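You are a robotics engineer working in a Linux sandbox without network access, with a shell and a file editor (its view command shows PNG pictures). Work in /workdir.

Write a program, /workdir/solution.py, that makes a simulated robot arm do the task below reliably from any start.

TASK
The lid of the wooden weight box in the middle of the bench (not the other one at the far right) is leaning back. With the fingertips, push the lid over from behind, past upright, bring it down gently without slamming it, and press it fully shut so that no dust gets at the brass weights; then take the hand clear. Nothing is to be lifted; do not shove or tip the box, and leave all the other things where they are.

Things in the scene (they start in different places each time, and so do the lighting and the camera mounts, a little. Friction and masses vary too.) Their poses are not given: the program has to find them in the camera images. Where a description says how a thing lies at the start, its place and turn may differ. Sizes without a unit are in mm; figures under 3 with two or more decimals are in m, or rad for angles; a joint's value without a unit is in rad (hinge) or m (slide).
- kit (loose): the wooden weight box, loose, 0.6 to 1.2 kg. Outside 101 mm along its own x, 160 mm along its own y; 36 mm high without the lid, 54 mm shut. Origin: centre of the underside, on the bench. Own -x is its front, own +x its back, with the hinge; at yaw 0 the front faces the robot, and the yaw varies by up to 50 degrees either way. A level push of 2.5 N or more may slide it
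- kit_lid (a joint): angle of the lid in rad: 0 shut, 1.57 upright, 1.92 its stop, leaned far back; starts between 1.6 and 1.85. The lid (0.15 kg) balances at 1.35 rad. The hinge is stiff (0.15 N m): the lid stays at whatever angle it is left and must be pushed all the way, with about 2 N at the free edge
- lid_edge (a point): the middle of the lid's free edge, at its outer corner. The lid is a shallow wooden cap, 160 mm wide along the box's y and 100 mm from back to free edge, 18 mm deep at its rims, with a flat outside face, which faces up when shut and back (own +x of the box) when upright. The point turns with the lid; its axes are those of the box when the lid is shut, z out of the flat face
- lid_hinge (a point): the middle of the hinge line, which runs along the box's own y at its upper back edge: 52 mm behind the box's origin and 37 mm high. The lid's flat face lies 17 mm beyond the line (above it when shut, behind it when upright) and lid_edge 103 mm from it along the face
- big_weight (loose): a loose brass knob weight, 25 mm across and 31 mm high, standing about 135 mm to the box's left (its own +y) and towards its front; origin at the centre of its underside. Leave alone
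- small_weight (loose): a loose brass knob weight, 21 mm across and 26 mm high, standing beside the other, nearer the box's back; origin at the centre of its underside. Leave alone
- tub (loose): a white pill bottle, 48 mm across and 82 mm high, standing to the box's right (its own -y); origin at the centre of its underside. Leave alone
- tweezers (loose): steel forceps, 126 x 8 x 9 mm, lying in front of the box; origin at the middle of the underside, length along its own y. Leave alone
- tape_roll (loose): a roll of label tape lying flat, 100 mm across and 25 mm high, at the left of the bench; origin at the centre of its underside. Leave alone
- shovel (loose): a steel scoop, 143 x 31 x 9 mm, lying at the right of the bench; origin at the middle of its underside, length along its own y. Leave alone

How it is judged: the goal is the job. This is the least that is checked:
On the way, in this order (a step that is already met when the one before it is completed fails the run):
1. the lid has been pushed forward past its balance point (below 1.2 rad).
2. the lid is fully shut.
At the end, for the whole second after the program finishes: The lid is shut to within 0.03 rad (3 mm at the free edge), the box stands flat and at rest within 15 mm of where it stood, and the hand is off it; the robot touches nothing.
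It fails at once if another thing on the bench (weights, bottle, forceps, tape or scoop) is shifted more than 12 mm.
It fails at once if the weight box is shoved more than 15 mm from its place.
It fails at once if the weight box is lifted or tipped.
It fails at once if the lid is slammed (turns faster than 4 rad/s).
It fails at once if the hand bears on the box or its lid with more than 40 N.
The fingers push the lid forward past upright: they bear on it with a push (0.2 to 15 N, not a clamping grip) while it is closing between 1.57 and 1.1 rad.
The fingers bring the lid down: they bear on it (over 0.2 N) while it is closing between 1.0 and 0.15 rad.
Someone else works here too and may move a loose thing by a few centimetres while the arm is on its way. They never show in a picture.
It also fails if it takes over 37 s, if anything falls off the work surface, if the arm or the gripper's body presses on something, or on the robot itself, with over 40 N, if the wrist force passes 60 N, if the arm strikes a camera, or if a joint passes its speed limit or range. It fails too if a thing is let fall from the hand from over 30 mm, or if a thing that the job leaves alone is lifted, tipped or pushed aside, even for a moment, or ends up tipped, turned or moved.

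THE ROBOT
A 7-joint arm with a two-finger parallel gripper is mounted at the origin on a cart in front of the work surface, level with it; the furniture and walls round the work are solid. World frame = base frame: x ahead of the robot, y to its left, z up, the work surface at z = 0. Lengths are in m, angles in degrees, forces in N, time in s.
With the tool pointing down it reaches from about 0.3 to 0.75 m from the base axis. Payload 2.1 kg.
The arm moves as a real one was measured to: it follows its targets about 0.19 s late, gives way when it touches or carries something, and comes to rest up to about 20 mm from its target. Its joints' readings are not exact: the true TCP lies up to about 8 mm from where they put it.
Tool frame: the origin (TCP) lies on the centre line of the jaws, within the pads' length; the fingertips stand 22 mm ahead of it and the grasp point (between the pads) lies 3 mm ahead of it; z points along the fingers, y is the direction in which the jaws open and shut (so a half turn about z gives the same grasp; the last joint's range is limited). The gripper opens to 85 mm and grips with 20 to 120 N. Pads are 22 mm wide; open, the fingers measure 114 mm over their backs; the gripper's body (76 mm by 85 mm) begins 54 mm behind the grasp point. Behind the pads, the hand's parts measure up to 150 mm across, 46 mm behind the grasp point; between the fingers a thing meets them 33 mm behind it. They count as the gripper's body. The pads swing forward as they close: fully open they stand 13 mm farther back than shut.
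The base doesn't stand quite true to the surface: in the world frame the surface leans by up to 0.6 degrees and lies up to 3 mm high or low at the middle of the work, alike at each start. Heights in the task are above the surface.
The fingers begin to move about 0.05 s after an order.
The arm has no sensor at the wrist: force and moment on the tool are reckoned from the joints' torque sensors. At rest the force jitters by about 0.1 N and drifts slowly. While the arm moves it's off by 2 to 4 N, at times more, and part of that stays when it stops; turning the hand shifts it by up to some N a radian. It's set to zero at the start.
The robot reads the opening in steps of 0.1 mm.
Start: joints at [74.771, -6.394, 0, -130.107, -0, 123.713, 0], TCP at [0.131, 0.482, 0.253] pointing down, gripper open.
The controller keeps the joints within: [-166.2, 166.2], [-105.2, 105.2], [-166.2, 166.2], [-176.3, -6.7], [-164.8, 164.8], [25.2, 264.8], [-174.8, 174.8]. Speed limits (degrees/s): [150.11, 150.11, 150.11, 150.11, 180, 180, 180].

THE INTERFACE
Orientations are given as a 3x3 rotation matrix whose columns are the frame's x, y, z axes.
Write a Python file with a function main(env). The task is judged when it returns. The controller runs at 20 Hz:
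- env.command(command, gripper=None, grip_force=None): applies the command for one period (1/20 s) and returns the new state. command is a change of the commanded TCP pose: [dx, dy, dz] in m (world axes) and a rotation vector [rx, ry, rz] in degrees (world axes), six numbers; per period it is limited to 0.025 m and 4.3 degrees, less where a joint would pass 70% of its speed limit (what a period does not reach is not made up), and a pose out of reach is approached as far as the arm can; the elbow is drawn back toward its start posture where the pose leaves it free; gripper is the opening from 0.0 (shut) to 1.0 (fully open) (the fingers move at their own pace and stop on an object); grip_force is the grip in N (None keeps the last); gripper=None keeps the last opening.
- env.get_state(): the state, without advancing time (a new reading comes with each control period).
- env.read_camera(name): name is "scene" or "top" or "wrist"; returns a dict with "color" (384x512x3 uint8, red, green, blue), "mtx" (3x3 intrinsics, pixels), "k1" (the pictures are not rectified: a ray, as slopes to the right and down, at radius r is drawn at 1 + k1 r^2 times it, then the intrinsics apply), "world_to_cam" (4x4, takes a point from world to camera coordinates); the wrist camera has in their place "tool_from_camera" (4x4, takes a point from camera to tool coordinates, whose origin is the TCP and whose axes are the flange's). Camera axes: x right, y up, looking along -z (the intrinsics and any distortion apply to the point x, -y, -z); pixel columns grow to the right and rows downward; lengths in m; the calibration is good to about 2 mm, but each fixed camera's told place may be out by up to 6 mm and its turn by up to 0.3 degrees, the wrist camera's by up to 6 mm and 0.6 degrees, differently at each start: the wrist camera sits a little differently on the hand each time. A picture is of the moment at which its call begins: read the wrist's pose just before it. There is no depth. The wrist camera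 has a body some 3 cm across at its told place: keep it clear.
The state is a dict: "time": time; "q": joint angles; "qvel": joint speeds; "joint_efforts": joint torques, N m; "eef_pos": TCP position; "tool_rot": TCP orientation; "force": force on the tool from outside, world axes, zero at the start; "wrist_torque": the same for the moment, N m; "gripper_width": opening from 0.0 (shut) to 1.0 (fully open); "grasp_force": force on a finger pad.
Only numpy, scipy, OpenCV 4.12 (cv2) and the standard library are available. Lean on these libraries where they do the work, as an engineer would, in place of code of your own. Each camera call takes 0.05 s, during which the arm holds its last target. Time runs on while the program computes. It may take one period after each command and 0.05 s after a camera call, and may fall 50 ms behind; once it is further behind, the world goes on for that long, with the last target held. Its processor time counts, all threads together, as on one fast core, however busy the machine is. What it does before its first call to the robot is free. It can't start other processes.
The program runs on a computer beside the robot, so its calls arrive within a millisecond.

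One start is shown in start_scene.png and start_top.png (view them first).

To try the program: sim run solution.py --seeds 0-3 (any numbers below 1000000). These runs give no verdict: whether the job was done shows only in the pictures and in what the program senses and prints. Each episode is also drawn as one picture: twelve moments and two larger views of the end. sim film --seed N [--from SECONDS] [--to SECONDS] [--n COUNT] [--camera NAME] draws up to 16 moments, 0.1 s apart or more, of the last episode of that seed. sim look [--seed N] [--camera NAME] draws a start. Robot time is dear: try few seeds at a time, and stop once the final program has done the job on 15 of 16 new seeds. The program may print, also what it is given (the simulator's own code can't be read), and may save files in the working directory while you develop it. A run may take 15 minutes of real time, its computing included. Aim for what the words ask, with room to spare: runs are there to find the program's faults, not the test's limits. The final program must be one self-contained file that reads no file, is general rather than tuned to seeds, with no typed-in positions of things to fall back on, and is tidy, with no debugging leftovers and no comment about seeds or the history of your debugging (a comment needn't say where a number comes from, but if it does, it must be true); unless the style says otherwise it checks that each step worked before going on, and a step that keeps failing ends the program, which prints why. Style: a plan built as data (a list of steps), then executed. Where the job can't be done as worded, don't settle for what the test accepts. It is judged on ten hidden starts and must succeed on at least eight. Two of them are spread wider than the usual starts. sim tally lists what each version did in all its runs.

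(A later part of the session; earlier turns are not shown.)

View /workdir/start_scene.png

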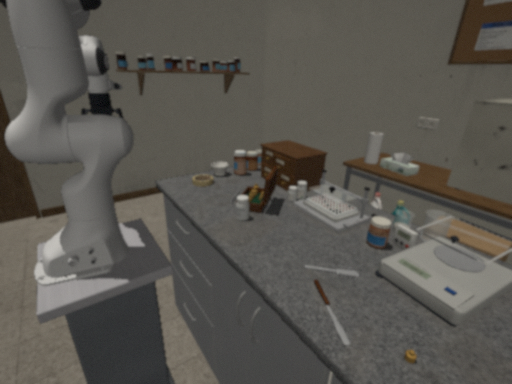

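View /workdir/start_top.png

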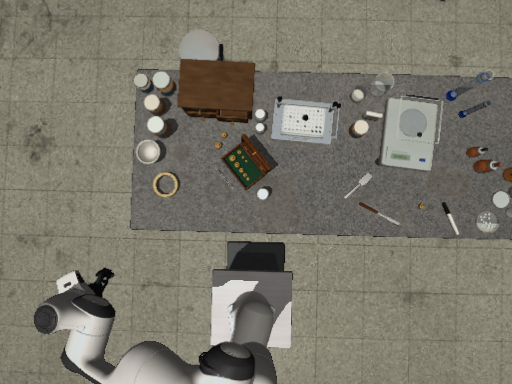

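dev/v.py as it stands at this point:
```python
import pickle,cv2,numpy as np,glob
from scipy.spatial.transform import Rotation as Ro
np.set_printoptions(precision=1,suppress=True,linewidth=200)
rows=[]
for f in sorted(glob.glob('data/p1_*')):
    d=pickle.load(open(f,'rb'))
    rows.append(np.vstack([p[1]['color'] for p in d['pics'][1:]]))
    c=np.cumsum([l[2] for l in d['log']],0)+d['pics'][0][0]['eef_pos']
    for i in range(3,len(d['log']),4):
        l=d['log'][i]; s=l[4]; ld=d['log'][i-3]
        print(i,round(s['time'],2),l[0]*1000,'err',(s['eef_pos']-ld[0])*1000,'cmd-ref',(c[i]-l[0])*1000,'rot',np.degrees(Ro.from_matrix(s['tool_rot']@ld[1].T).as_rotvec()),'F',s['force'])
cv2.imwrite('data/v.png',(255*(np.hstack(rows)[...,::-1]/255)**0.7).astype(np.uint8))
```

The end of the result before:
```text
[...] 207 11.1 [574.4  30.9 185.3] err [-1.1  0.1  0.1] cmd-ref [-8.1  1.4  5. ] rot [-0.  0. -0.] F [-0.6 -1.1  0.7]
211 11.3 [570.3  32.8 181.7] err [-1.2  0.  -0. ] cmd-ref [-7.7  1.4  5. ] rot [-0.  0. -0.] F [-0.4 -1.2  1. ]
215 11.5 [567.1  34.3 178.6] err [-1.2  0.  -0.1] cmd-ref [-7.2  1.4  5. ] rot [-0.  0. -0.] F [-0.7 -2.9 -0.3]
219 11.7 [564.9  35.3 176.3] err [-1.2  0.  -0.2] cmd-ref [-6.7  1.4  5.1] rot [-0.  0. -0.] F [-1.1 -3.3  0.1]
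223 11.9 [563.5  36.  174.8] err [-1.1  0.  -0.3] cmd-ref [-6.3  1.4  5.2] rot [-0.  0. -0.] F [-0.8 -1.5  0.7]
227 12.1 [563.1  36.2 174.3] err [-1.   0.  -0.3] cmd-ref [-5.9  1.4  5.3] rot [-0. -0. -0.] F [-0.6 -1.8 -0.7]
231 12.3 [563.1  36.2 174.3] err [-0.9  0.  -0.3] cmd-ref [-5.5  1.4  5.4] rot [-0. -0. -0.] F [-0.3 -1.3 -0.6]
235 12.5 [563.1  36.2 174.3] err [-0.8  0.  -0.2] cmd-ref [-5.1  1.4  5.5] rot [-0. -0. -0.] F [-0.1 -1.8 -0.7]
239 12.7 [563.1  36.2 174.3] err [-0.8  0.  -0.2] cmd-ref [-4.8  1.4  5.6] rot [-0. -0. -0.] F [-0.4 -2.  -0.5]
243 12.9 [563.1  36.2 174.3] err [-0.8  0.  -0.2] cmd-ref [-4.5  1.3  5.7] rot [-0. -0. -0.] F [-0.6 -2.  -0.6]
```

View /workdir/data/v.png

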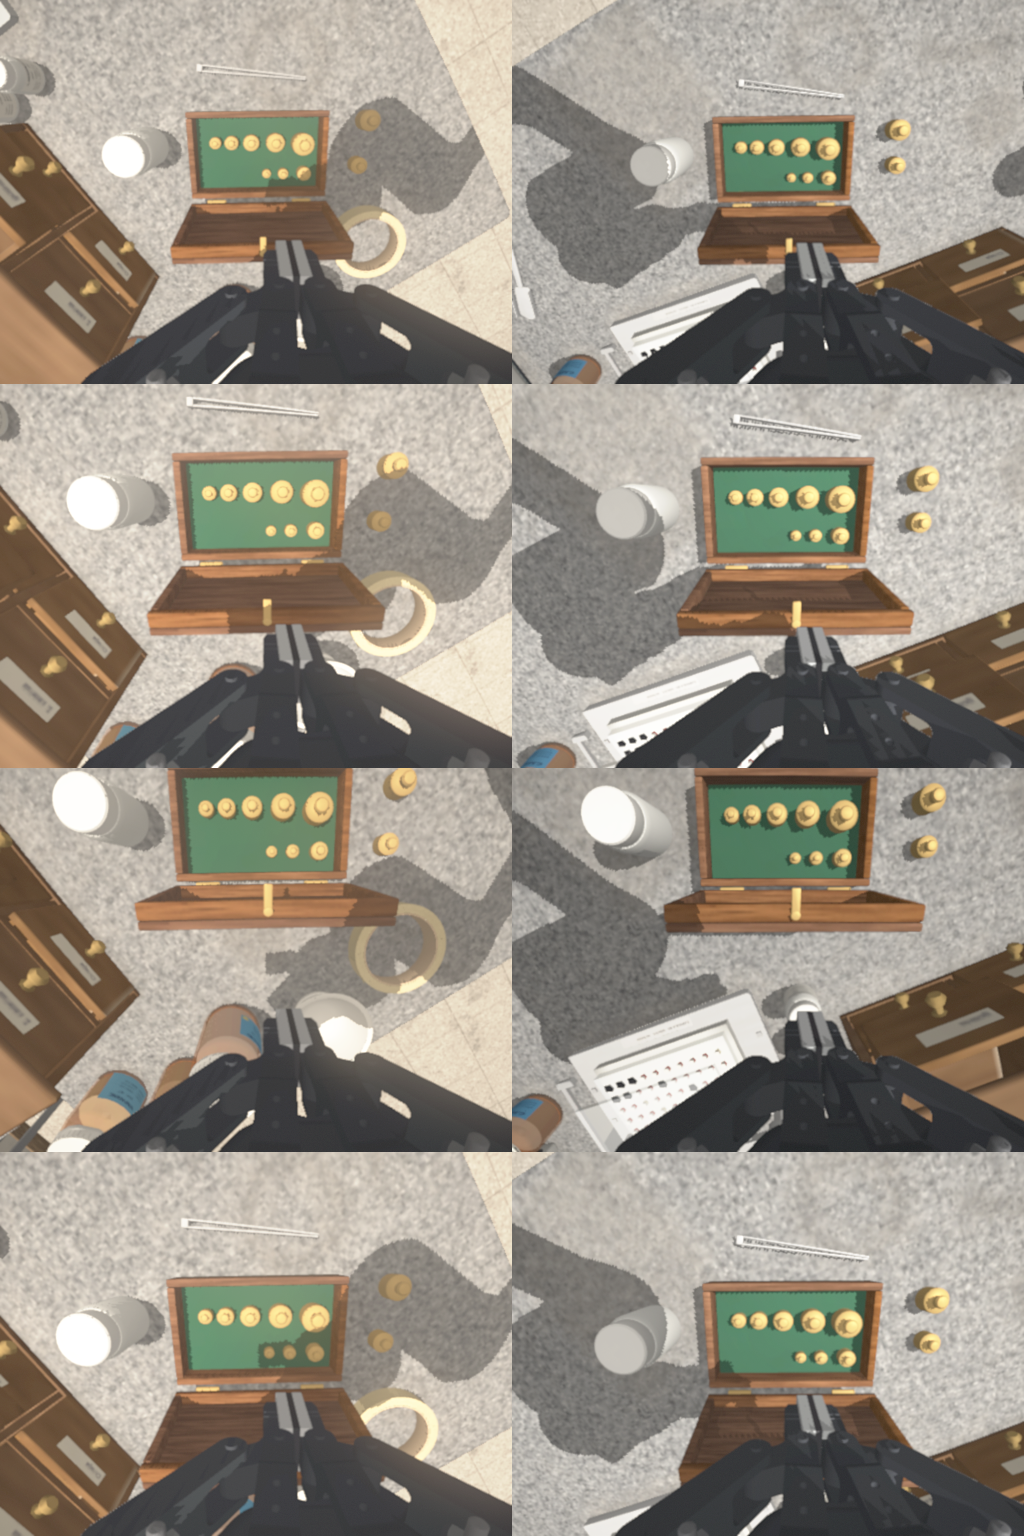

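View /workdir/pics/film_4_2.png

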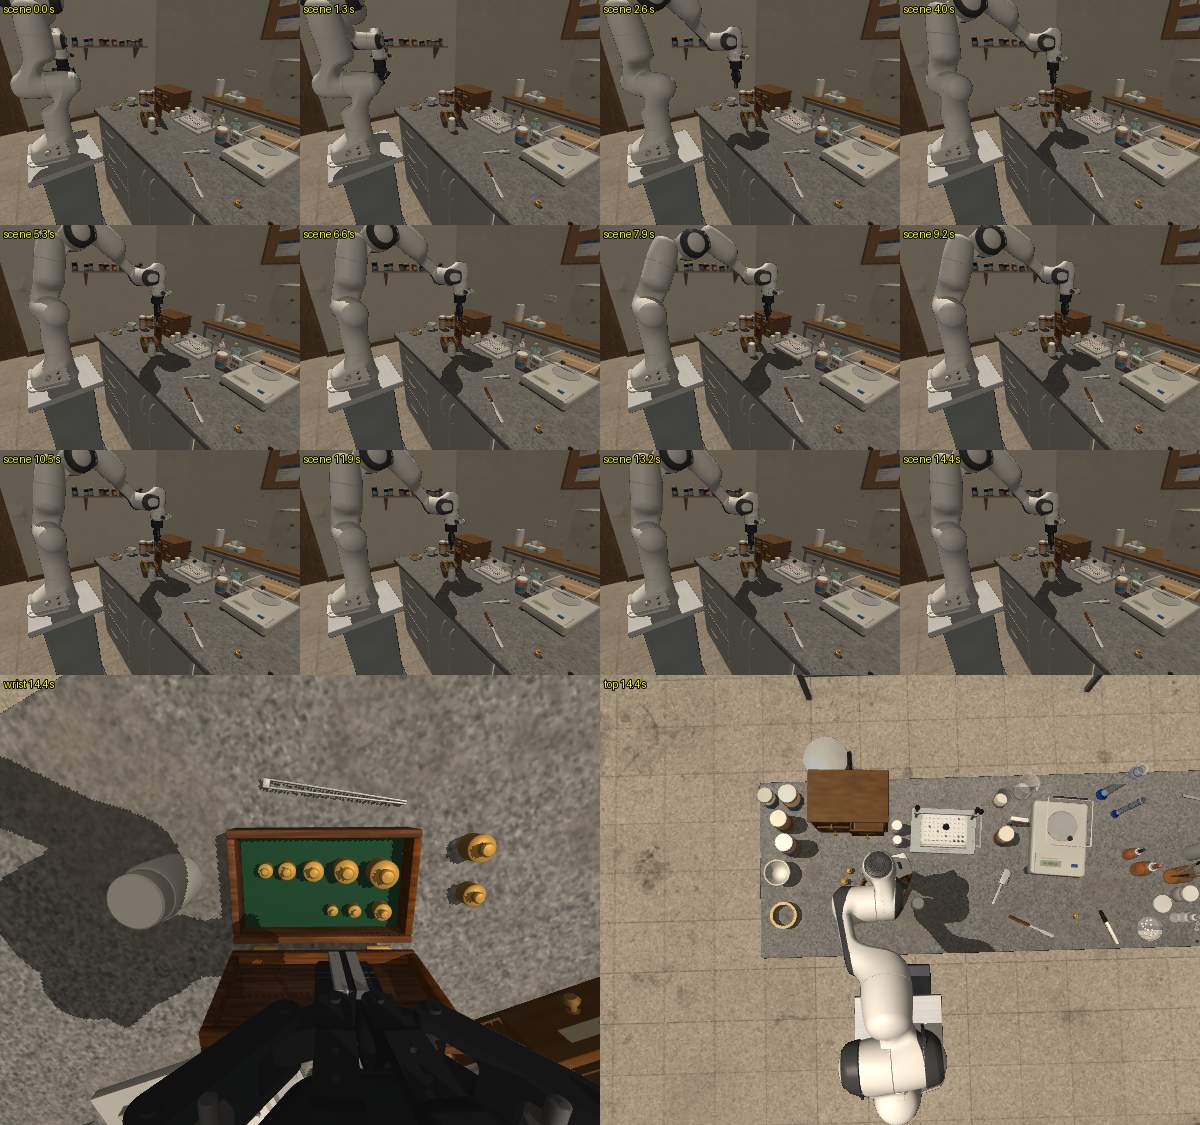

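```bash
cd /workdir; cat > dev/v.py <<'E'
import pickle,cv2,numpy as np,glob
np.set_printoptions(precision=3,suppress=True,linewidth=200)
rows=[]
for f in sorted(glob.glob('data/p1_*')):
    d=pickle.load(open(f,'rb'))
    im=d['pics'][2][1]['color'].astype(float)
    m=np.median(im.reshape(-1,3),0); print(m)
    w=im/m
    a=w[...,0]-w[...,1]; b=(w[...,0]-w[...,2])
    g=lambda x:np.repeat(np.clip(128+400*x,0,255)[...,None],3,2)
    rows.append(np.hstack([im,g(a),g(b)]))
cv2.imwrite('data/v.png',np.vstack(rows)[...,::-1].astype(np.uint8))
d=pickle.load(open('data/p0_1.pkl','rb'))
def ray(c,p):
    T=np.linalg.inv(c['world_to_cam']); q=cv2.undistortPoints(np.array([[p]],float),np.array(c['mtx']),np.array([c['k1'],0,0,0]))[0,0]
    v=T[:3,:3]@[q[0],-q[1],-1]; return T[:3,3],v/np.linalg.norm(v)
def tri(pt,ps):
    pt=(110+pt[0]/3-.33,40+(pt[1]-600)/3-.33); ps=(160+(ps[0]-750)/3.75-.37,110+(ps[1]-600)/3.75-.37)
    A=0;b=0
    for o,v in(ray(d['top'],pt),ray(d['scene'],ps)):
        M=np.eye(3)-np.outer(v,v);A=A+M;b=b+M@o
    return np.linalg.solve(A,b)
print('chest FL',tri((198,820),(1128,745)),'FR',tri((425,828),(1262,783)),'BR',tri((431,688),(1375,762)))
print('bottle',tri((132,878),(1055,775)),tri((118,810),(1097,778)),'white',tri((447,883),(1253,895)),tri((447,839),(1286,875)),'mortar',tri((108,960),(979,826)),'tub',tri((478,1163),(982,972)),'knob',tri((585,850),(1397,893)))
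E
python3 dev/v.py
```

View /workdir/data/v.png

```text
[148. 124. 100.]
[147. 119. 101.]
chest FL [0.768 0.282 0.168] FR [0.756 0.014 0.175] BR [0.928 0.007 0.171]
bottle [0.709 0.372 0.12 ] [0.799 0.4   0.095] white [ 0.716 -0.015  0.06 ] [ 0.769 -0.014  0.071] mortar [0.614 0.42  0.055] tub [ 0.358 -0.053  0.086] knob [ 0.748 -0.185  0.106]
```

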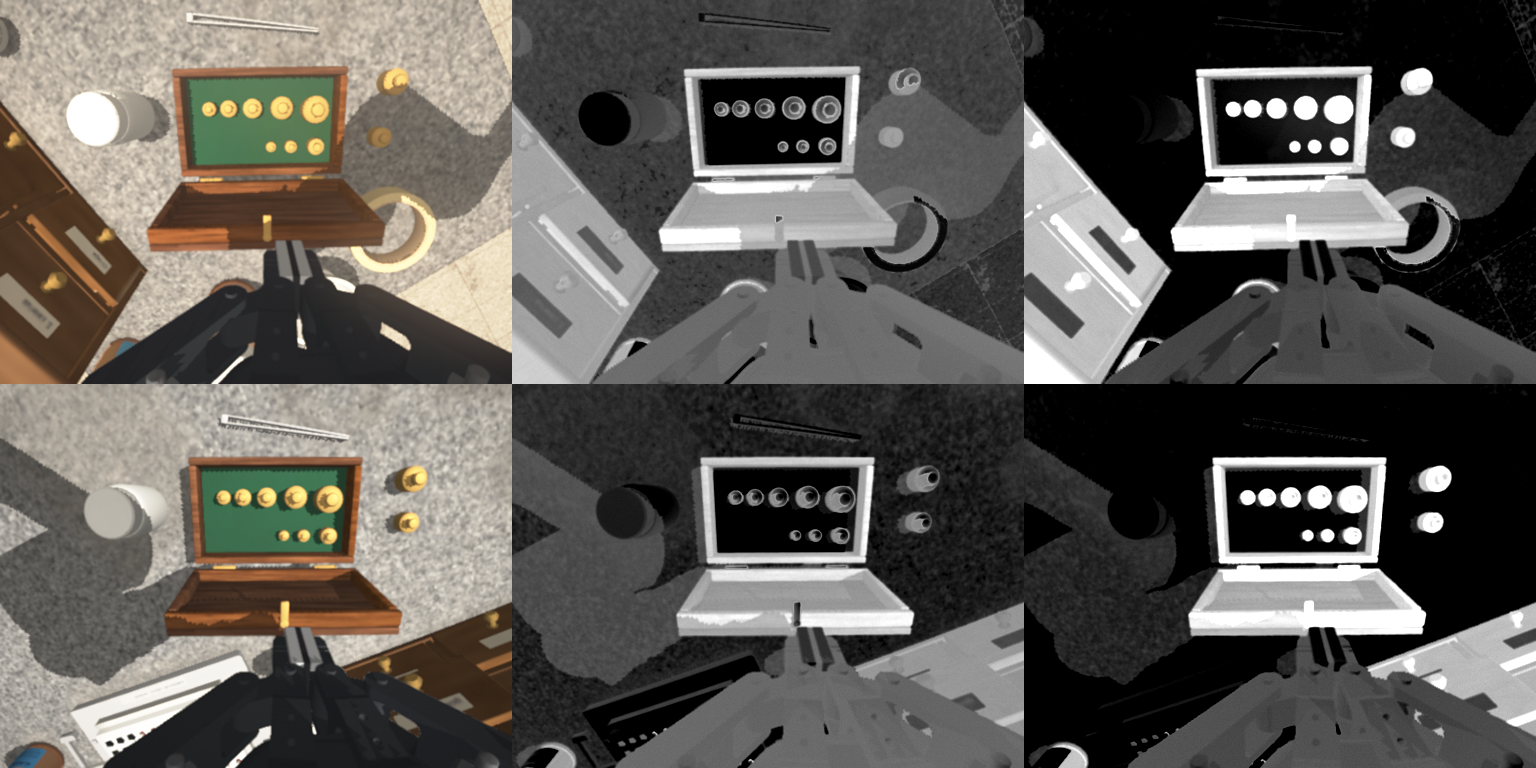

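```bash
cd /workdir; cat > solution.py <<'E'
"""Shut the lid of the wooden weight box with the fingertips.

The top camera finds the box roughly by its green felt.  The wrist camera then
measures the box's pose and the lid's angle by fitting their outlines.  The shut
fingers, pointing down, go behind the lid's free edge, follow its arc about the
hinge, and press it shut.  The job is the list PLAN at the end of the file.

Units are m, rad, N and s.  In the box's frame +x is its back and z is up.
"""
from collections import deque, namedtuple

import cv2
import numpy as np
from scipy.ndimage import map_coordinates
from scipy.optimize import least_squares
from scipy.spatial.transform import Rotation

# The box, its lid and the hand.
BOX_HALF_X, BOX_HALF_Y, BOX_HEIGHT = 0.0505, 0.080, 0.036
HINGE = np.array([0.052, 0.0, 0.037])
LID_REACH, LID_LENGTH = 0.103, 0.100    # hinge to free edge; back to free edge
LID_FACE, LID_DEPTH = 0.017, 0.018      # hinge to flat face; depth of the rims
LID_STOP, LID_UPRIGHT = 1.92, np.pi / 2
FELT_HALF_X, FELT_HALF_Y, FELT_HEIGHT = 0.040, 0.070, 0.030
TIP_AHEAD, PAD_HALF_WIDTH = 0.022, 0.011
# Tool-frame outline that covers the shut hand in the wrist picture.
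HAND_OUTLINE = np.array([[-0.012, 0.018, 0.026], [-0.018, 0.030, -0.012], [-0.016, 0.085, -0.035],
                         [0.060, 0.130, -0.035], [0.060, -0.130, -0.035],
                         [-0.016, -0.085, -0.035], [-0.018, -0.030, -0.012], [-0.012, -0.018, 0.026]])

# How the job is done.
TRAVEL_HEIGHT = 0.21      # TCP height at which the fingertips clear the lid and the clutter
LOOK_X = 0.045            # TCP place in the box's frame from which the wrist camera sees all of it
STAND_OFF = 0.018         # gap to the lid while the fingers come down behind it
BITE = 0.016              # fingertips this far in from the free edge: a long lever, a light push
ANGLE_OVER, ANGLE_LOW = 0.9, 0.15
TRAVEL_SPEED, NEAR_SPEED, PUSH_SPEED, PRESS_SPEED = 0.18, 0.06, 0.03, 0.015
TURN_SPEED = np.radians(45)
PRESS_FORCE, PRESS_TRAVEL = 8.0, 0.055
BUMP_FORCE = 12.0
MOVED = 0.008             # a box this far from where it was measured has been moved
SHUT_ANGLE = 0.03
MAX_FAILURES = 3
LAST_START = 32.0         # no step begins after this time

PERIOD = 0.05
LAG_PERIODS = 4
GAIN_P, GAIN_I = 0.6, 0.12


class StepFailed(Exception):
    """A step did not have the effect it should."""


def require(condition, complaint):
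    if not condition:
        raise StepFailed(complaint)


# ---------------------------------------------------------------- geometry

class Box(namedtuple("Box", "x y z yaw lid")):
    """The box's pose in the world and its lid's angle."""

    @property
    def origin(self):
        return np.array([self.x, self.y, self.z])

    @property
    def rotation(self):
        return Rotation.from_rotvec([0.0, 0.0, self.yaw])

    @property
    def tool_rotation(self):
        """Fingers down, jaws along the hinge, wrist camera on the box's front side."""
        return self.rotation * Rotation.from_rotvec([np.pi, 0.0, 0.0])

    def to_world(self, points):
        return self.rotation.apply(points) + self.origin

    def lid_to_world(self, points):
        """Place points that are given in the box's frame with the lid shut."""
        return self.to_world(swing(points, self.lid))

    def distance_to(self, other):
        return float(np.hypot(self.x - other.x, self.y - other.y))


def swing(points, angle):
    """Turn points of the shut lid about the hinge."""
    return Rotation.from_rotvec([0.0, angle, 0.0]).apply(points - HINGE) + HINGE


def corners(xs, ys, zs):
    return np.array([[x, y, z] for x in xs for y in ys for z in zs])


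LID_EDGE = HINGE + [-LID_REACH, 0.0, LID_FACE]
BASE_CORNERS = corners((-BOX_HALF_X, BOX_HALF_X), (-BOX_HALF_Y, BOX_HALF_Y), (0.0, BOX_HEIGHT))
FELT_CORNERS = corners((-FELT_HALF_X, FELT_HALF_X), (-FELT_HALF_Y, FELT_HALF_Y), (FELT_HEIGHT,))
LID_CORNERS = corners((LID_EDGE[0], LID_EDGE[0] + LID_LENGTH), (-BOX_HALF_Y, BOX_HALF_Y),
                      (LID_EDGE[2] - LID_DEPTH, LID_EDGE[2]))


def pushing_point(angle, gap=0.0):
    """TCP, in the box's frame, with the fingers `gap` short of the lid at `angle`.

    A lid that leans back meets the side of the fingers with its free edge; past
    upright, its flat face meets the fingertips.
    """
    slope = min(angle, LID_UPRIGHT)
    inward = np.array([np.cos(slope), 0.0, -np.sin(slope)])
    outward = np.array([np.sin(slope), 0.0, np.cos(slope)])
    return swing(LID_EDGE, angle) + BITE * inward + gap * outward + [PAD_HALF_WIDTH, 0.0, TIP_AHEAD]


# ---------------------------------------------------------------- vision

class View:
    """A picture with its camera's model."""

    def __init__(self, shot, world_from_camera):
        self.color = cv2.GaussianBlur(shot["color"].astype(np.float32), (0, 0), 0.7)
        self.matrix = np.array(shot["mtx"], float)
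        self.distortion = np.array([shot["k1"], 0.0, 0.0, 0.0])
        self.axes = world_from_camera[:3, :3] @ np.diag([1.0, -1.0, -1.0])
        self.centre = world_from_camera[:3, 3]

    def project(self, points):
        return cv2.projectPoints((points - self.centre) @ self.axes, np.zeros(3), np.zeros(3),
                                 self.matrix, self.distortion)[0].reshape(-1, 2)

    def on_plane(self, pixels, height):
        slopes = cv2.undistortPoints(pixels.reshape(-1, 1, 2).astype(float), self.matrix, self.distortion)
        rays = np.c_[slopes.reshape(-1, 2), np.ones(len(pixels))] @ self.axes.T
        return self.centre + rays * ((height - self.centre[2]) / rays[:, 2:])

    def covered_by(self, points):
        """Mask of the pixels that the convex hull of world points covers."""
        mask = np.zeros(self.color.shape[:2], np.uint8)
        hull = cv2.convexHull(np.round(self.project(points)).astype(np.int32))
        return cv2.fillConvexPoly(mask, hull, 1).astype(bool)

    def box_from_felt(self):
        """Rough pose of the box from the green patch, within reach, most like its felt; or None."""
        red, green, blue = cv2.split(self.color)
        felt = ((green > 1.2 * red) & (green > 1.1 * blue) & (green > 12)).astype(np.uint8)
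        felt = cv2.morphologyEx(felt, cv2.MORPH_CLOSE, np.ones((5, 5), np.uint8))
        best, best_misfit = None, 0.07
        for contour in cv2.findContours(felt, cv2.RETR_EXTERNAL, cv2.CHAIN_APPROX_NONE)[0]:
            rim = self.on_plane(contour.reshape(-1, 2), FELT_HEIGHT)
            (x, y), (depth, width), turn = cv2.minAreaRect(rim[:, :2].astype(np.float32))
            if depth > width:
                depth, width, turn = width, depth, turn + 90
            misfit = abs(depth - 2 * FELT_HALF_X) + abs(width - 2 * FELT_HALF_Y)
            if misfit < best_misfit and np.hypot(x, y) < 0.8:
                best, best_misfit = Box(x, y, 0.0, np.radians((turn + 90) % 180 - 90), LID_UPRIGHT), misfit
        return best


class WristView(View):
    """A wrist picture, in which the box's outline can be fitted."""

    def __init__(self, shot, state):
        tool = np.eye(4)
        tool[:3, :3], tool[:3, 3] = state["tool_rot"], state["eef_pos"]
        super().__init__(shot, tool @ np.array(shot["tool_from_camera"]))
        red, green, _ = cv2.split(self.color)
        grey = np.median((red[::4, ::4] + 1) / (green[::4, ::4] + 1))
        self.redness = red - grey * green
        self.wood = self.redness > 0.25 * green + 2
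        outline = self.project(HAND_OUTLINE @ tool[:3, :3].T + tool[:3, 3])
        hand = cv2.fillPoly(np.zeros(red.shape, np.uint8), [np.round(outline).astype(np.int32)], 1)
        self.unhidden = hand == 0

    @staticmethod
    def sample(image, pixels):
        return map_coordinates(image, [pixels[..., 1], pixels[..., 0]], order=int(image.dtype != bool))

    def guess_lid(self, box):
        """The box with the lid angle at which the lid covers the most wood and the least else."""
        vote = np.where(self.wood, 1, -1) * self.unhidden
        tries = [box._replace(lid=angle) for angle in np.linspace(0.0, LID_STOP, 25)]
        return max(tries, key=lambda b: vote[self.covered_by(b.lid_to_world(LID_CORNERS))].sum())

    def outline(self, box):
        """Points of the box's outline that should show against the bench or the felt.

        Returns the points (box frame, lid shut), whether each is on the lid, its outward
        normal in the picture, and whether its edge runs along the hinge.
        """
        base, lid = box.to_world(BASE_CORNERS), box.lid_to_world(LID_CORNERS)
        backdrop = ~self.covered_by(base) | self.covered_by(box.to_world(FELT_CORNERS))
        backdrop &= ~self.covered_by(lid) & self.unhidden
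        rows = []
        for on_lid, model, world in ((False, BASE_CORNERS, base), (True, LID_CORNERS, lid)):
            pixels = self.project(world)
            hull = cv2.convexHull(pixels.astype(np.float32), returnPoints=False).ravel()
            for a, b in zip(hull, np.roll(hull, -1)):
                run = pixels[b] - pixels[a]
                length = np.linalg.norm(run)
                if length < 10:
                    continue
                normal = np.array([run[1], -run[0]]) / length
                shares = np.arange(4, length - 3, 5)[:, None] / length
                spots = self.project(world[a] + shares * (world[b] - world[a]))
                shown = (self.sample(self.unhidden, spots - 3 * normal)
                         & self.sample(backdrop, spots + 3 * normal) & self.sample(backdrop, spots + 6 * normal))
                rows += [(model[a] + share * (model[b] - model[a]), on_lid, normal, model[a, 1] != model[b, 1])
                         for share in shares[shown]]
        require(len(rows) >= 30, "too little of the box is in the wrist camera's view")
        return [np.array(column) for column in zip(*rows)]

    def find_edges(self, pixels, normals, reach):
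        """Along each normal, the sharpest change from wood to not wood, and whether there is one."""
        offsets = np.arange(-reach, reach + 0.1, 0.5)
        spots = pixels[:, None] + offsets[:, None] * normals[:, None]
        out = normals[:, None]
        drop = self.sample(self.redness, spots - 0.75 * out) - self.sample(self.redness, spots + 0.75 * out)
        drop *= self.sample(self.wood, spots - 2.5 * out) & ~self.sample(self.wood, spots + 3 * out)
        return spots[np.arange(len(spots)), drop.argmax(axis=1)], drop.max(axis=1) > 0

    def fit(self, start):
        """Refine a box on the picture's edges; returns it and the share of its outline that was found."""
        slack = np.array([0.01, 0.01, 0.005, 0.1, 0.2])
        box = start
        for reach in (14, 8, 4, 3):
            points, on_lid, normals, along_hinge = self.outline(box)

            def pixels(b):
                return self.project(b.to_world(np.where(on_lid[:, None], swing(points, b.lid), points)))

            edges, found = self.find_edges(pixels(box), normals, reach)

            def misses(b):
                return np.sum((pixels(b) - edges) * normals, axis=1)

            def residuals(values):
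                return np.r_[misses(Box(*values))[found], (values - start) / slack]

            box = Box(*least_squares(residuals, box, x_scale=slack, loss="soft_l1", max_nfev=8).x)
        matched = found & (np.abs(misses(box)) < 2)
        return box, min(matched[group].sum() / max(group.sum(), 1) for group in (along_hinge, ~along_hinge))


# ---------------------------------------------------------------- motion

class Arm:
    """Tracks a reference pose; feedback on the measured pose takes up the joints' friction."""

    def __init__(self, env):
        self.env = env
        self.state = env.get_state()
        self.references = deque([self.pose()] * LAG_PERIODS, maxlen=LAG_PERIODS)
        self.error = np.zeros(6)
        self.forces = deque([self.state["force"]], maxlen=5)

    def pose(self):
        return np.array(self.state["eef_pos"]), Rotation.from_matrix(self.state["tool_rot"])

    @property
    def position(self):
        return self.pose()[0]

    @property
    def force(self):
        return np.mean(self.forces, axis=0)

    @staticmethod
    def difference(to, start):
        return np.r_[to[0] - start[0], (to[1] * start[1].inv()).as_rotvec(degrees=True)]

    def tick(self, position, rotation, yielding=False):
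        """One period towards a pose.  When yielding, the height is left to the arm's own spring."""
        error = self.difference(self.references[0], self.pose())
        if yielding:
            error[2] = self.error[2]
        correction = GAIN_P * (error - self.error) + GAIN_I * error * [1, 1, not yielding, 1, 1, 1]
        command = self.difference((position, rotation), self.references[-1]) + correction
        self.error = error
        self.references.append((position, rotation))
        self.state = self.env.command(command, gripper=0.0, grip_force=20)
        self.forces.append(self.state["force"])

    def follow(self, waypoints, speed, rotation=None, guarded=True, yielding=False):
        """Move through waypoints at a mean speed, starting and stopping smoothly."""
        start, start_rotation = self.references[-1]
        path = np.vstack([start, waypoints])
        along = np.r_[0.0, np.cumsum(np.linalg.norm(np.diff(path, axis=0), axis=1))]
        turn = np.zeros(3) if rotation is None else (rotation * start_rotation.inv()).as_rotvec()
        duration = max(along[-1] / speed, np.linalg.norm(turn) / TURN_SPEED, 0.4)
        force_before = self.force
        for phase in np.linspace(0.0, np.pi, int(duration / PERIOD) + 1)[1:]:
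            share = (1 - np.cos(phase)) / 2
            position = np.array([np.interp(share * along[-1], along, axis) for axis in path.T])
            self.tick(position, Rotation.from_rotvec(share * turn) * start_rotation, yielding)
            require(not guarded or np.linalg.norm(self.force - force_before) < BUMP_FORCE,
                    "the hand met something that does not give way")

    def settle(self, tolerance=0.004):
        """Wait until the arm is still and near its reference."""
        for waited in range(30):
            before = self.position
            self.tick(*self.references[-1])
            miss = np.linalg.norm(self.position - self.references[-1][0])
            if waited >= LAG_PERIODS and miss < tolerance and np.linalg.norm(self.position - before) < 0.0005:
                return
        require(miss < 2 * tolerance, f"the arm stays {1000 * miss:.0f} mm from its target")

    def press_down(self):
        """Lower the hand until it stalls with PRESS_FORCE, then let up; returns the stall height or None."""
        start, rotation = self.references[-1]
        force_before = self.force[2]
        heights = deque(maxlen=6)
        stall = None
        for depth in np.arange(0.0, PRESS_TRAVEL, PRESS_SPEED * PERIOD):
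            self.tick(start - [0.0, 0.0, depth], rotation, yielding=True)
            heights.append(self.position[2])
            load = self.force[2] - force_before
            if load > 2 * PRESS_FORCE or (load > PRESS_FORCE and np.ptp(heights) < 0.001):
                stall = heights[-1]
                break
        self.follow([start], NEAR_SPEED, guarded=False, yielding=True)
        return stall

    def rise(self, height):
        """Go straight up to a height."""
        x, y, z = self.references[-1][0]
        if z < height - 0.005:
            self.follow([[x, y, height]], 2 * NEAR_SPEED, guarded=False)

    def look(self):
        self.state = self.env.get_state()
        return WristView(self.env.read_camera("wrist"), self.state)


# ---------------------------------------------------------------- the steps

class Job:
    """What is known of the box, the actions, and the checks on them."""

    def __init__(self, env):
        self.env = env
        self.arm = Arm(env)
        self.box = None
        self.stall_height = None

    def measure(self, expected_lid):
        """Measure the box where it is expected; fails if it is not there."""
        seen, support = self.arm.look().fit(self.box._replace(lid=expected_lid))
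        require(support > 0.5, "the box or its lid is not where it should be")
        shift = seen.distance_to(self.box)
        require(shift < MOVED, f"the box has moved by {1000 * shift:.0f} mm")
        return seen

    def find_box(self):
        shot = self.env.read_camera("top")
        self.box = View(shot, np.linalg.inv(shot["world_to_cam"])).box_from_felt()

    def check_found(self):
        require(self.box is not None, "no open weight box within reach in the top picture")

    def go_above_box(self):
        """Swing about the robot's base to where the wrist camera sees the whole box."""
        self.arm.rise(TRAVEL_HEIGHT)
        ends = np.array([self.arm.references[-1][0], self.box.to_world([LOOK_X, 0.0, TRAVEL_HEIGHT])])
        radius, bearing, height = (np.linspace(*pair, 20)[1:] for pair in (
            np.hypot(ends[:, 0], ends[:, 1]), np.arctan2(ends[:, 1], ends[:, 0]), ends[:, 2]))
        self.arm.follow(np.c_[radius * np.cos(bearing), radius * np.sin(bearing), height],
                        TRAVEL_SPEED, self.box.tool_rotation)
        self.arm.settle(tolerance=0.008)

    def check_in_view(self):
        """Measure the box afresh, wherever in the picture it now stands."""
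        view = self.arm.look()
        starts = [box for box in (view.box_from_felt(), self.box) if box is not None]
        for start in starts:
            seen, support = view.fit(view.guess_lid(start))
            if support > 0.5:
                self.box = seen
                return
        self.box = starts[0]
        raise StepFailed("the box's outline is not found in the wrist picture")

    def go_over_lid(self):
        x, y, _ = pushing_point(self.box.lid, STAND_OFF)
        self.arm.follow([self.box.to_world([x, y, TRAVEL_HEIGHT - 0.02])], NEAR_SPEED, self.box.tool_rotation)
        self.arm.settle()

    def go_behind_lid(self):
        self.arm.follow([self.box.to_world(pushing_point(self.box.lid, STAND_OFF))], NEAR_SPEED)
        self.arm.settle()

    def check_undisturbed(self):
        seen = self.measure(self.box.lid)
        require(abs(seen.lid - self.box.lid) < 0.1, "the lid has moved")

    def swing_lid_to(self, angle):
        if self.box.lid > angle:
            arc = [pushing_point(a) for a in np.linspace(self.box.lid, angle, 20)]
            self.arm.follow(self.box.to_world(arc), PUSH_SPEED)
            self.arm.settle(tolerance=0.006)

    def check_lid_at(self, angle):
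        seen = self.measure(min(angle, self.box.lid))
        require(seen.lid < angle + 0.25, f"the lid is still at {seen.lid:.2f} rad")
        self.box = self.box._replace(lid=min(angle, self.box.lid))

    def press_lid(self):
        self.stall_height = self.arm.press_down()

    def check_pressed(self):
        require(self.stall_height is not None, "the fingertips met nothing firm")
        excess = self.stall_height - TIP_AHEAD - self.box.z - LID_EDGE[2]
        require(abs(excess) < 0.012, f"the fingertips stopped {1000 * excess:+.0f} mm from the shut lid's height")

    def check_shut(self):
        seen = self.measure(0.0)
        require(seen.lid < SHUT_ANGLE, f"the lid is still open by {seen.lid:.3f} rad")


# After a failed step the plan is taken up again at the step named by `resume`.
Step = namedtuple("Step", "name action check arguments resume", defaults=((), "look at the box"))

PLAN = [
    Step("find the box", Job.find_box, Job.check_found, resume="find the box"),
    Step("look at the box", Job.go_above_box, Job.check_in_view),
    Step("move over the back of the lid", Job.go_over_lid, Job.check_undisturbed),
    Step("lower the fingertips behind the lid", Job.go_behind_lid, Job.check_undisturbed),
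    Step("push the lid past upright", Job.swing_lid_to, Job.check_lid_at, (ANGLE_OVER,)),
    Step("bring the lid down", Job.swing_lid_to, Job.check_lid_at, (ANGLE_LOW,)),
    Step("press the lid shut", Job.press_lid, Job.check_pressed),
    Step("take the hand clear", Job.go_above_box, Job.check_shut),
]


def main(env):
    job = Job(env)
    names = [step.name for step in PLAN]
    failures = dict.fromkeys(names, 0)
    index = 0
    while index < len(PLAN):
        step = PLAN[index]
        if env.get_state()["time"] > LAST_START:
            print(f"Giving up: no time is left to {step.name}.")
            break
        try:
            step.action(job, *step.arguments)
            step.check(job, *step.arguments)
            index += 1
        except StepFailed as reason:
            print(f"Failed to {step.name}: {reason}.")
            failures[step.name] += 1
            if failures[step.name] == MAX_FAILURES:
                print(f"Giving up: that step failed {MAX_FAILURES} times.")
                break
            index = names.index(step.resume)
    else:
        print("The lid is shut and the hand is clear.")
    job.arm.rise(TRAVEL_HEIGHT - 0.02)
E
cat > dev/vis.py <<'E'
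import sys; sys.path.insert(0,'/workdir')
import pickle,cv2,numpy as np,glob,time
from solution import *
np.set_printoptions(precision=4,suppress=True,linewidth=200)
def draw(v,b):
    im=v.color.astype(np.uint8).copy(); im[~v.unhidden,2]=110
    pts,ol,n,_=v.outline(b); px=v.project(b.to_world(np.where(ol[:,None],swing(pts,b.lid),pts)))
    e,f=v.find_edges(px,n,3)
    for p,ok in zip(px,f): cv2.circle(im,tuple(np.round(p).astype(int).tolist()),1,(0,255,255) if ok else (255,0,255),-1)
    return im
if __name__=='__main__':
  cols=[]
  for f in sorted(glob.glob('data/p1_*')):
    d=pickle.load(open(f,'rb'))
    b0=View(d['top'],np.linalg.inv(d['top']['world_to_cam'])).box_from_felt(); print('top',np.array(b0))
    ims=[]
    for p in d['pics'][1:]:
        t=time.process_time(); v=WristView(p[1],p[0]); fb=v.box_from_felt(); g=v.guess_lid(fb or b0); b,s=v.fit(g)
        print(np.array(g),np.array(b),s,time.process_time()-t); ims.append(draw(v,b))
    cols.append(np.vstack(ims))
  cv2.imwrite('data/v.png',np.hstack(cols)[...,::-1])
E
python3 dev/vis.py
```

View /workdir/data/v.png

```text
top [0.5438 0.219  0.     0.9656 1.5708]
[0.5649 0.21   0.     0.9854 1.76  ] [0.5658 0.2125 0.0019 0.9892 1.688 ] 1.0 0.07753794199999997
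[0.5648 0.2113 0.     0.98   1.68  ] [0.565  0.2127 0.0021 0.9894 1.6582] 0.9452054794520548 0.05131972600000001
[0.5666 0.2127 0.     0.9801 1.6   ] [0.5669 0.2141 0.0016 0.9864 1.6192] 0.9027777777777778 0.059465549000000006
[0.5633 0.211  0.     0.9815 1.84  ] [0.5653 0.2146 0.0027 0.9822 1.7651] 0.9791666666666666 0.062445456000000066
top [ 0.5492  0.0427  0.     -0.431   1.5708]
[ 0.5578  0.0352  0.     -0.4292  1.76  ] [ 0.5609  0.0345  0.001  -0.4286  1.6328] 1.0 0.05716615800000002
[ 0.5572  0.035   0.     -0.4313  1.68  ] [ 0.5593  0.0352  0.0017 -0.4286  1.6308] 1.0 0.07592029300000003
[ 0.5596  0.0329  0.     -0.4315  1.6   ] [ 0.561   0.0333  0.0006 -0.4275  1.5882] 0.9863013698630136 0.09939647000000007
[ 0.5564  0.0363  0.     -0.4241  1.92  ] [ 0.5609  0.0354  0.0017 -0.4276  1.6959] 1.0 0.04221210900000005
```

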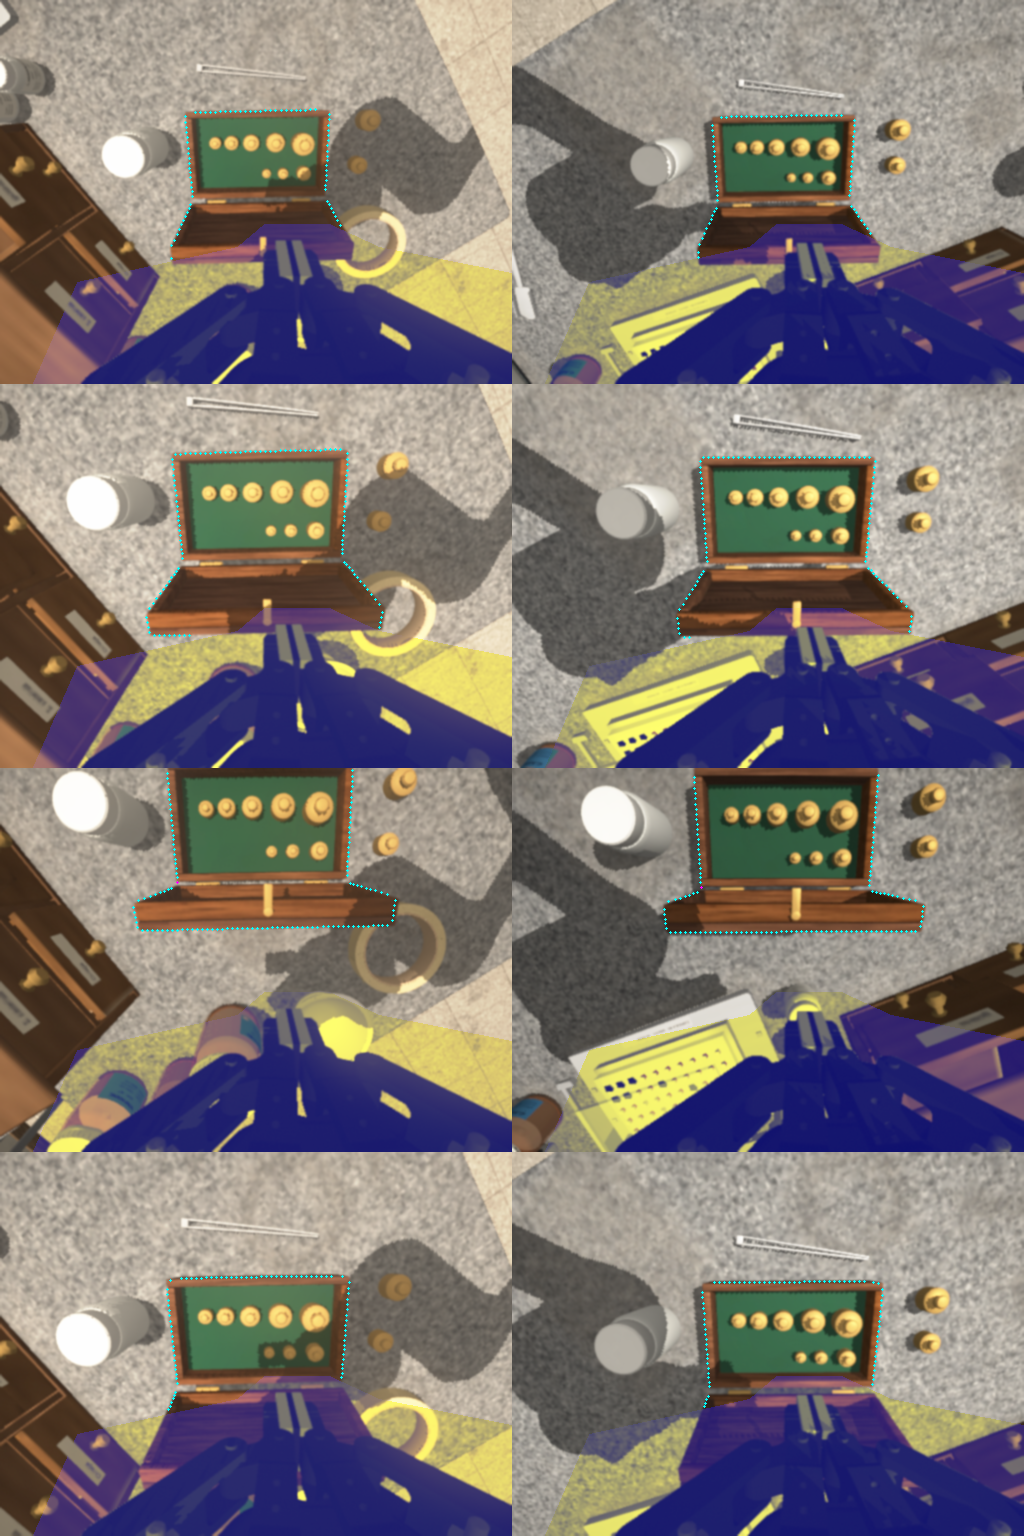

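```bash
cd /workdir; python3 - <<'E'
import sys; sys.path.insert(0,'.')
import pickle
from solution import *
d=pickle.load(open('data/p1_549_42.pkl','rb')); c=d['pics'][2][1]
v=View(c,np.array(c['tool_from_camera']))
print(v.on_plane(np.array([[262,229],[332,229],[342,270],[385,276],[512,345],[250,270],[208,276],[60,384],[512,384]]),0.0).round(3))
E
```

```text
[[-0.021  0.019  0.   ]
 [-0.021 -0.013  0.   ]
 [ 0.001 -0.019  0.   ]
 [ 0.004 -0.041 -0.   ]
 [ 0.05  -0.12   0.   ]
 [ 0.001  0.025 -0.   ]
 [ 0.004  0.045  0.   ]
 [ 0.078  0.136  0.   ]
 [ 0.08  -0.129  0.   ]]
```

```bash
cd /workdir; python3 - <<'E'
s=open('solution.py').read()
a=s.index("# Tool-frame outline"); b=s.index("\n# How the job is done")
s=s[:a]+'''# Tool-frame outline that covers the shut hand in the wrist picture.
HAND_OUTLINE = np.array([[x, side * y, 0.0] for side in (1, -1) for x, y in
                         ((-0.021, 0.022), (0.0, 0.028), (0.003, 0.048), (0.05, 0.135), (0.12, 0.135))[::side]])
'''+s[b:]
open('solution.py','w').write(s)
E
python3 dev/vis.py
cat > dev/tail.py <<'E'

# ---- development logging
import pickle as _pk
_main=main
def main(env):
    L=dict(ticks=[],pics=[],fits=[])
    _tick=Arm.tick; _look=Arm.look; _fit=WristView.fit
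    def tick(self,p,r,yielding=False):
        _tick(self,p,r,yielding); L['ticks'].append((p,self.state,yielding))
    def look(self):
        self.state=env.get_state(); c=env.read_camera('wrist'); L['pics'].append((self.state,c)); return WristView(c,self.state)
    def fit(self,start):
        b,s=_fit(self,start); L['fits'].append((len(L['pics'])-1,tuple(start),tuple(b),s))
        print('t=%.1f'%env.get_state()['time'],'fit',np.round(b,4),'sup %.2f'%s); return b,s
    _press=Job.press_lid
    _pd=Arm.press_down
    def pd(self):
        h=_pd(self); print('stall',h, None if h is None else round(h-TIP_AHEAD-0.054,4)); return h
    Arm.tick=tick;Arm.look=look;WristView.fit=fit;Arm.press_down=pd
    L['top']=env.read_camera('top'); L['scene']=env.read_camera('scene')
    b=View(L['top'],np.linalg.inv(L['top']['world_to_cam'])).box_from_felt(); print('top',np.round(b,4))
    try: _main(env)
    finally:
        L['scene_end']=env.read_camera('scene')
        n='r_%d_%d'%(b.x*1000,b.y*1000); print(n)
        _pk.dump(L,open('/workdir/data/%s.pkl'%n,'wb'))
E
cat solution.py dev/tail.py > dev/logged.py; sim run dev/logged.py --seeds 2-3
```

```text
top [0.5438 0.219  0.     0.9656 1.5708]
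[0.5649 0.21   0.     0.9854 1.68  ] [0.5658 0.2126 0.0006 0.9889 1.6639] 1.0 0.05071550199999986
[0.5648 0.2113 0.     0.98   1.68  ] [0.565  0.2127 0.002  0.9902 1.6551] 0.958904109589041 0.051926716999999956
[0.5666 0.2127 0.     0.9801 1.6   ] [0.5669 0.2141 0.0016 0.9864 1.6192] 0.9027777777777778 0.04854210400000003
[0.5633 0.211  0.     0.9815 1.84  ] [0.5653 0.2146 0.0026 0.9837 1.6997] 1.0 0.04655397199999989
top [ 0.5492  0.0427  0.     -0.431   1.5708]
[ 0.5578  0.0352  0.     -0.4292  1.68  ] [ 0.5611  0.0346  0.0011 -0.4304  1.6164] 1.0 0.04789997999999995
[ 0.5572  0.035   0.     -0.4313  1.68  ] [ 0.5593  0.0352  0.0011 -0.4298  1.6229] 1.0 0.051436600000000166
[ 0.5596  0.0329  0.     -0.4315  1.6   ] [ 0.561   0.0333  0.0006 -0.4275  1.5882] 0.9863013698630136 0.05028376599999995
[ 0.5564  0.0363  0.     -0.4241  1.92  ] [ 0.561   0.0355  0.0017 -0.427   1.6271] 1.0 0.05012547699999992
seed 2: ran (35.8 s)
  peaks (forces smoothed over 0.04 s; joint_speed as a share of its limit): {'wrist_N': 12.13, 'joint_speed': 0.29}
  printed:
    top [ 0.5492  0.0427  0.     -0.431   1.5708]
    t=4.5 fit [ 5.594e-01  3.530e-02  1.100e-03 -4.291e-01  1.629e+00] sup 0.98
    t=7.0 fit [ 5.5960e-01  3.4100e-02  1.1000e-03 -4.2710e-01  1.6028e+00] sup 0.97
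    t=8.4 fit [ 5.6040e-01  3.4100e-02  1.3000e-03 -4.2750e-01  1.5885e+00] sup 0.90
    t=11.5 fit [ 0.5615  0.0337  0.0016 -0.4433  0.9015] sup 0.44
    Failed to push the lid past upright: the box or its lid is not where it should be.
    t=13.2 fit [ 0.5266  0.0491  0.0062 -0.4551  1.35  ] sup 0.65
    t=14.0 fit [ 0.5248  0.0505  0.0016 -0.4396  1.4052] sup 1.00
    t=15.3 fit [ 0.5241  0.0509  0.0019 -0.4388  1.4055] sup 0.81
    t=17.5 fit [ 0.5211  0.0535  0.0021 -0.4411  1.0522] sup 0.97
    t=20.0 fit [ 0.522   0.0543  0.0038 -0.4433  0.1685] sup 0.96
    stall 0.07952455742523547 0.0035
    t=25.1 fit [ 0.5235  0.0526 -0.0009 -0.4404  0.0746] sup 0.88
    Failed to take the hand clear: the lid is still open by 0.075 rad.
    t=25.8 fit [ 0.5235  0.0525 -0.0011 -0.4399  0.0774] sup 0.90
    t=27.4 fit [ 0.5263  0.0532  0.002  -0.4419 -0.0137] sup 0.95
    t=29.1 fit [ 0.5245  0.0545  0.0025 -0.4386 -0.01  ] sup 0.98
    t=29.1 fit [ 0.5245  0.0545  0.0028 -0.4376 -0.0141] sup 0.98
    t=29.2 fit [ 0.5245  0.0545  0.0027 -0.4372 -0.0128] sup 0.98
    stall 0.07950907484672762 0.0035
    t=34.5 fit [ 5.237e-01  5.270e-02 -5.000e-04 -4.401e-01  6.320e-02] sup 0.98
    Failed to take the hand clear: the lid is still open by 0.063 rad.
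    Giving up: no time is left to look at the box.
    r_549_42
seed 3: ran (35.7 s)
  peaks (forces smoothed over 0.04 s; joint_speed as a share of its limit): {'wrist_N': 12.81, 'joint_speed': 0.34}
  printed:
    top [0.524  0.0364 0.     0.1202 1.5708]
    t=4.2 fit [0.5352 0.0368 0.0029 0.1361 1.6214] sup 0.94
    t=6.9 fit [0.5363 0.0362 0.0028 0.1355 1.5888] sup 0.91
    t=8.3 fit [0.537  0.0372 0.003  0.1371 1.5763] sup 0.90
    t=11.3 fit [0.5348 0.0388 0.0045 0.1386 0.9175] sup 0.91
    t=13.8 fit [0.5346 0.0405 0.0044 0.1355 0.1355] sup 1.00
    stall 0.07970429102445943 0.0037
    t=18.6 fit [0.5368 0.0368 0.0011 0.133  0.0645] sup 0.89
    Failed to take the hand clear: the lid is still open by 0.065 rad.
    t=19.3 fit [0.5369 0.0367 0.0014 0.1335 0.0616] sup 0.90
    t=21.6 fit [ 0.5385  0.0386  0.0046  0.136  -0.0157] sup 1.00
    t=23.4 fit [ 0.537   0.0404  0.0052  0.1401 -0.0112] sup 1.00
    t=23.4 fit [ 0.5369  0.0404  0.0052  0.1404 -0.0114] sup 1.00
    t=23.4 fit [ 0.5369  0.0404  0.0054  0.14   -0.0137] sup 1.00
    stall 0.07970984625506995 0.0037
    t=28.9 fit [0.5368 0.0367 0.001  0.1344 0.07  ] sup 0.91
    Failed to take the hand clear: the lid is still open by 0.070 rad.
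    t=29.6 fit [0.537  0.0367 0.0012 0.1348 0.0679] sup 0.94
    t=31.9 fit [ 0.5386  0.0385  0.0044  0.1378 -0.0062] sup 0.97
    t=33.6 fit [ 0.5369  0.0404  0.0052  0.1398 -0.011 ] sup 1.00
    Giving up: no time is left to push the lid past upright.
    r_524_36
seed 2 drawn, picture: /workdir/pics/film_6_2.png
seed 3 drawn, picture: /workdir/pics/film_6_3.png
2 run
```

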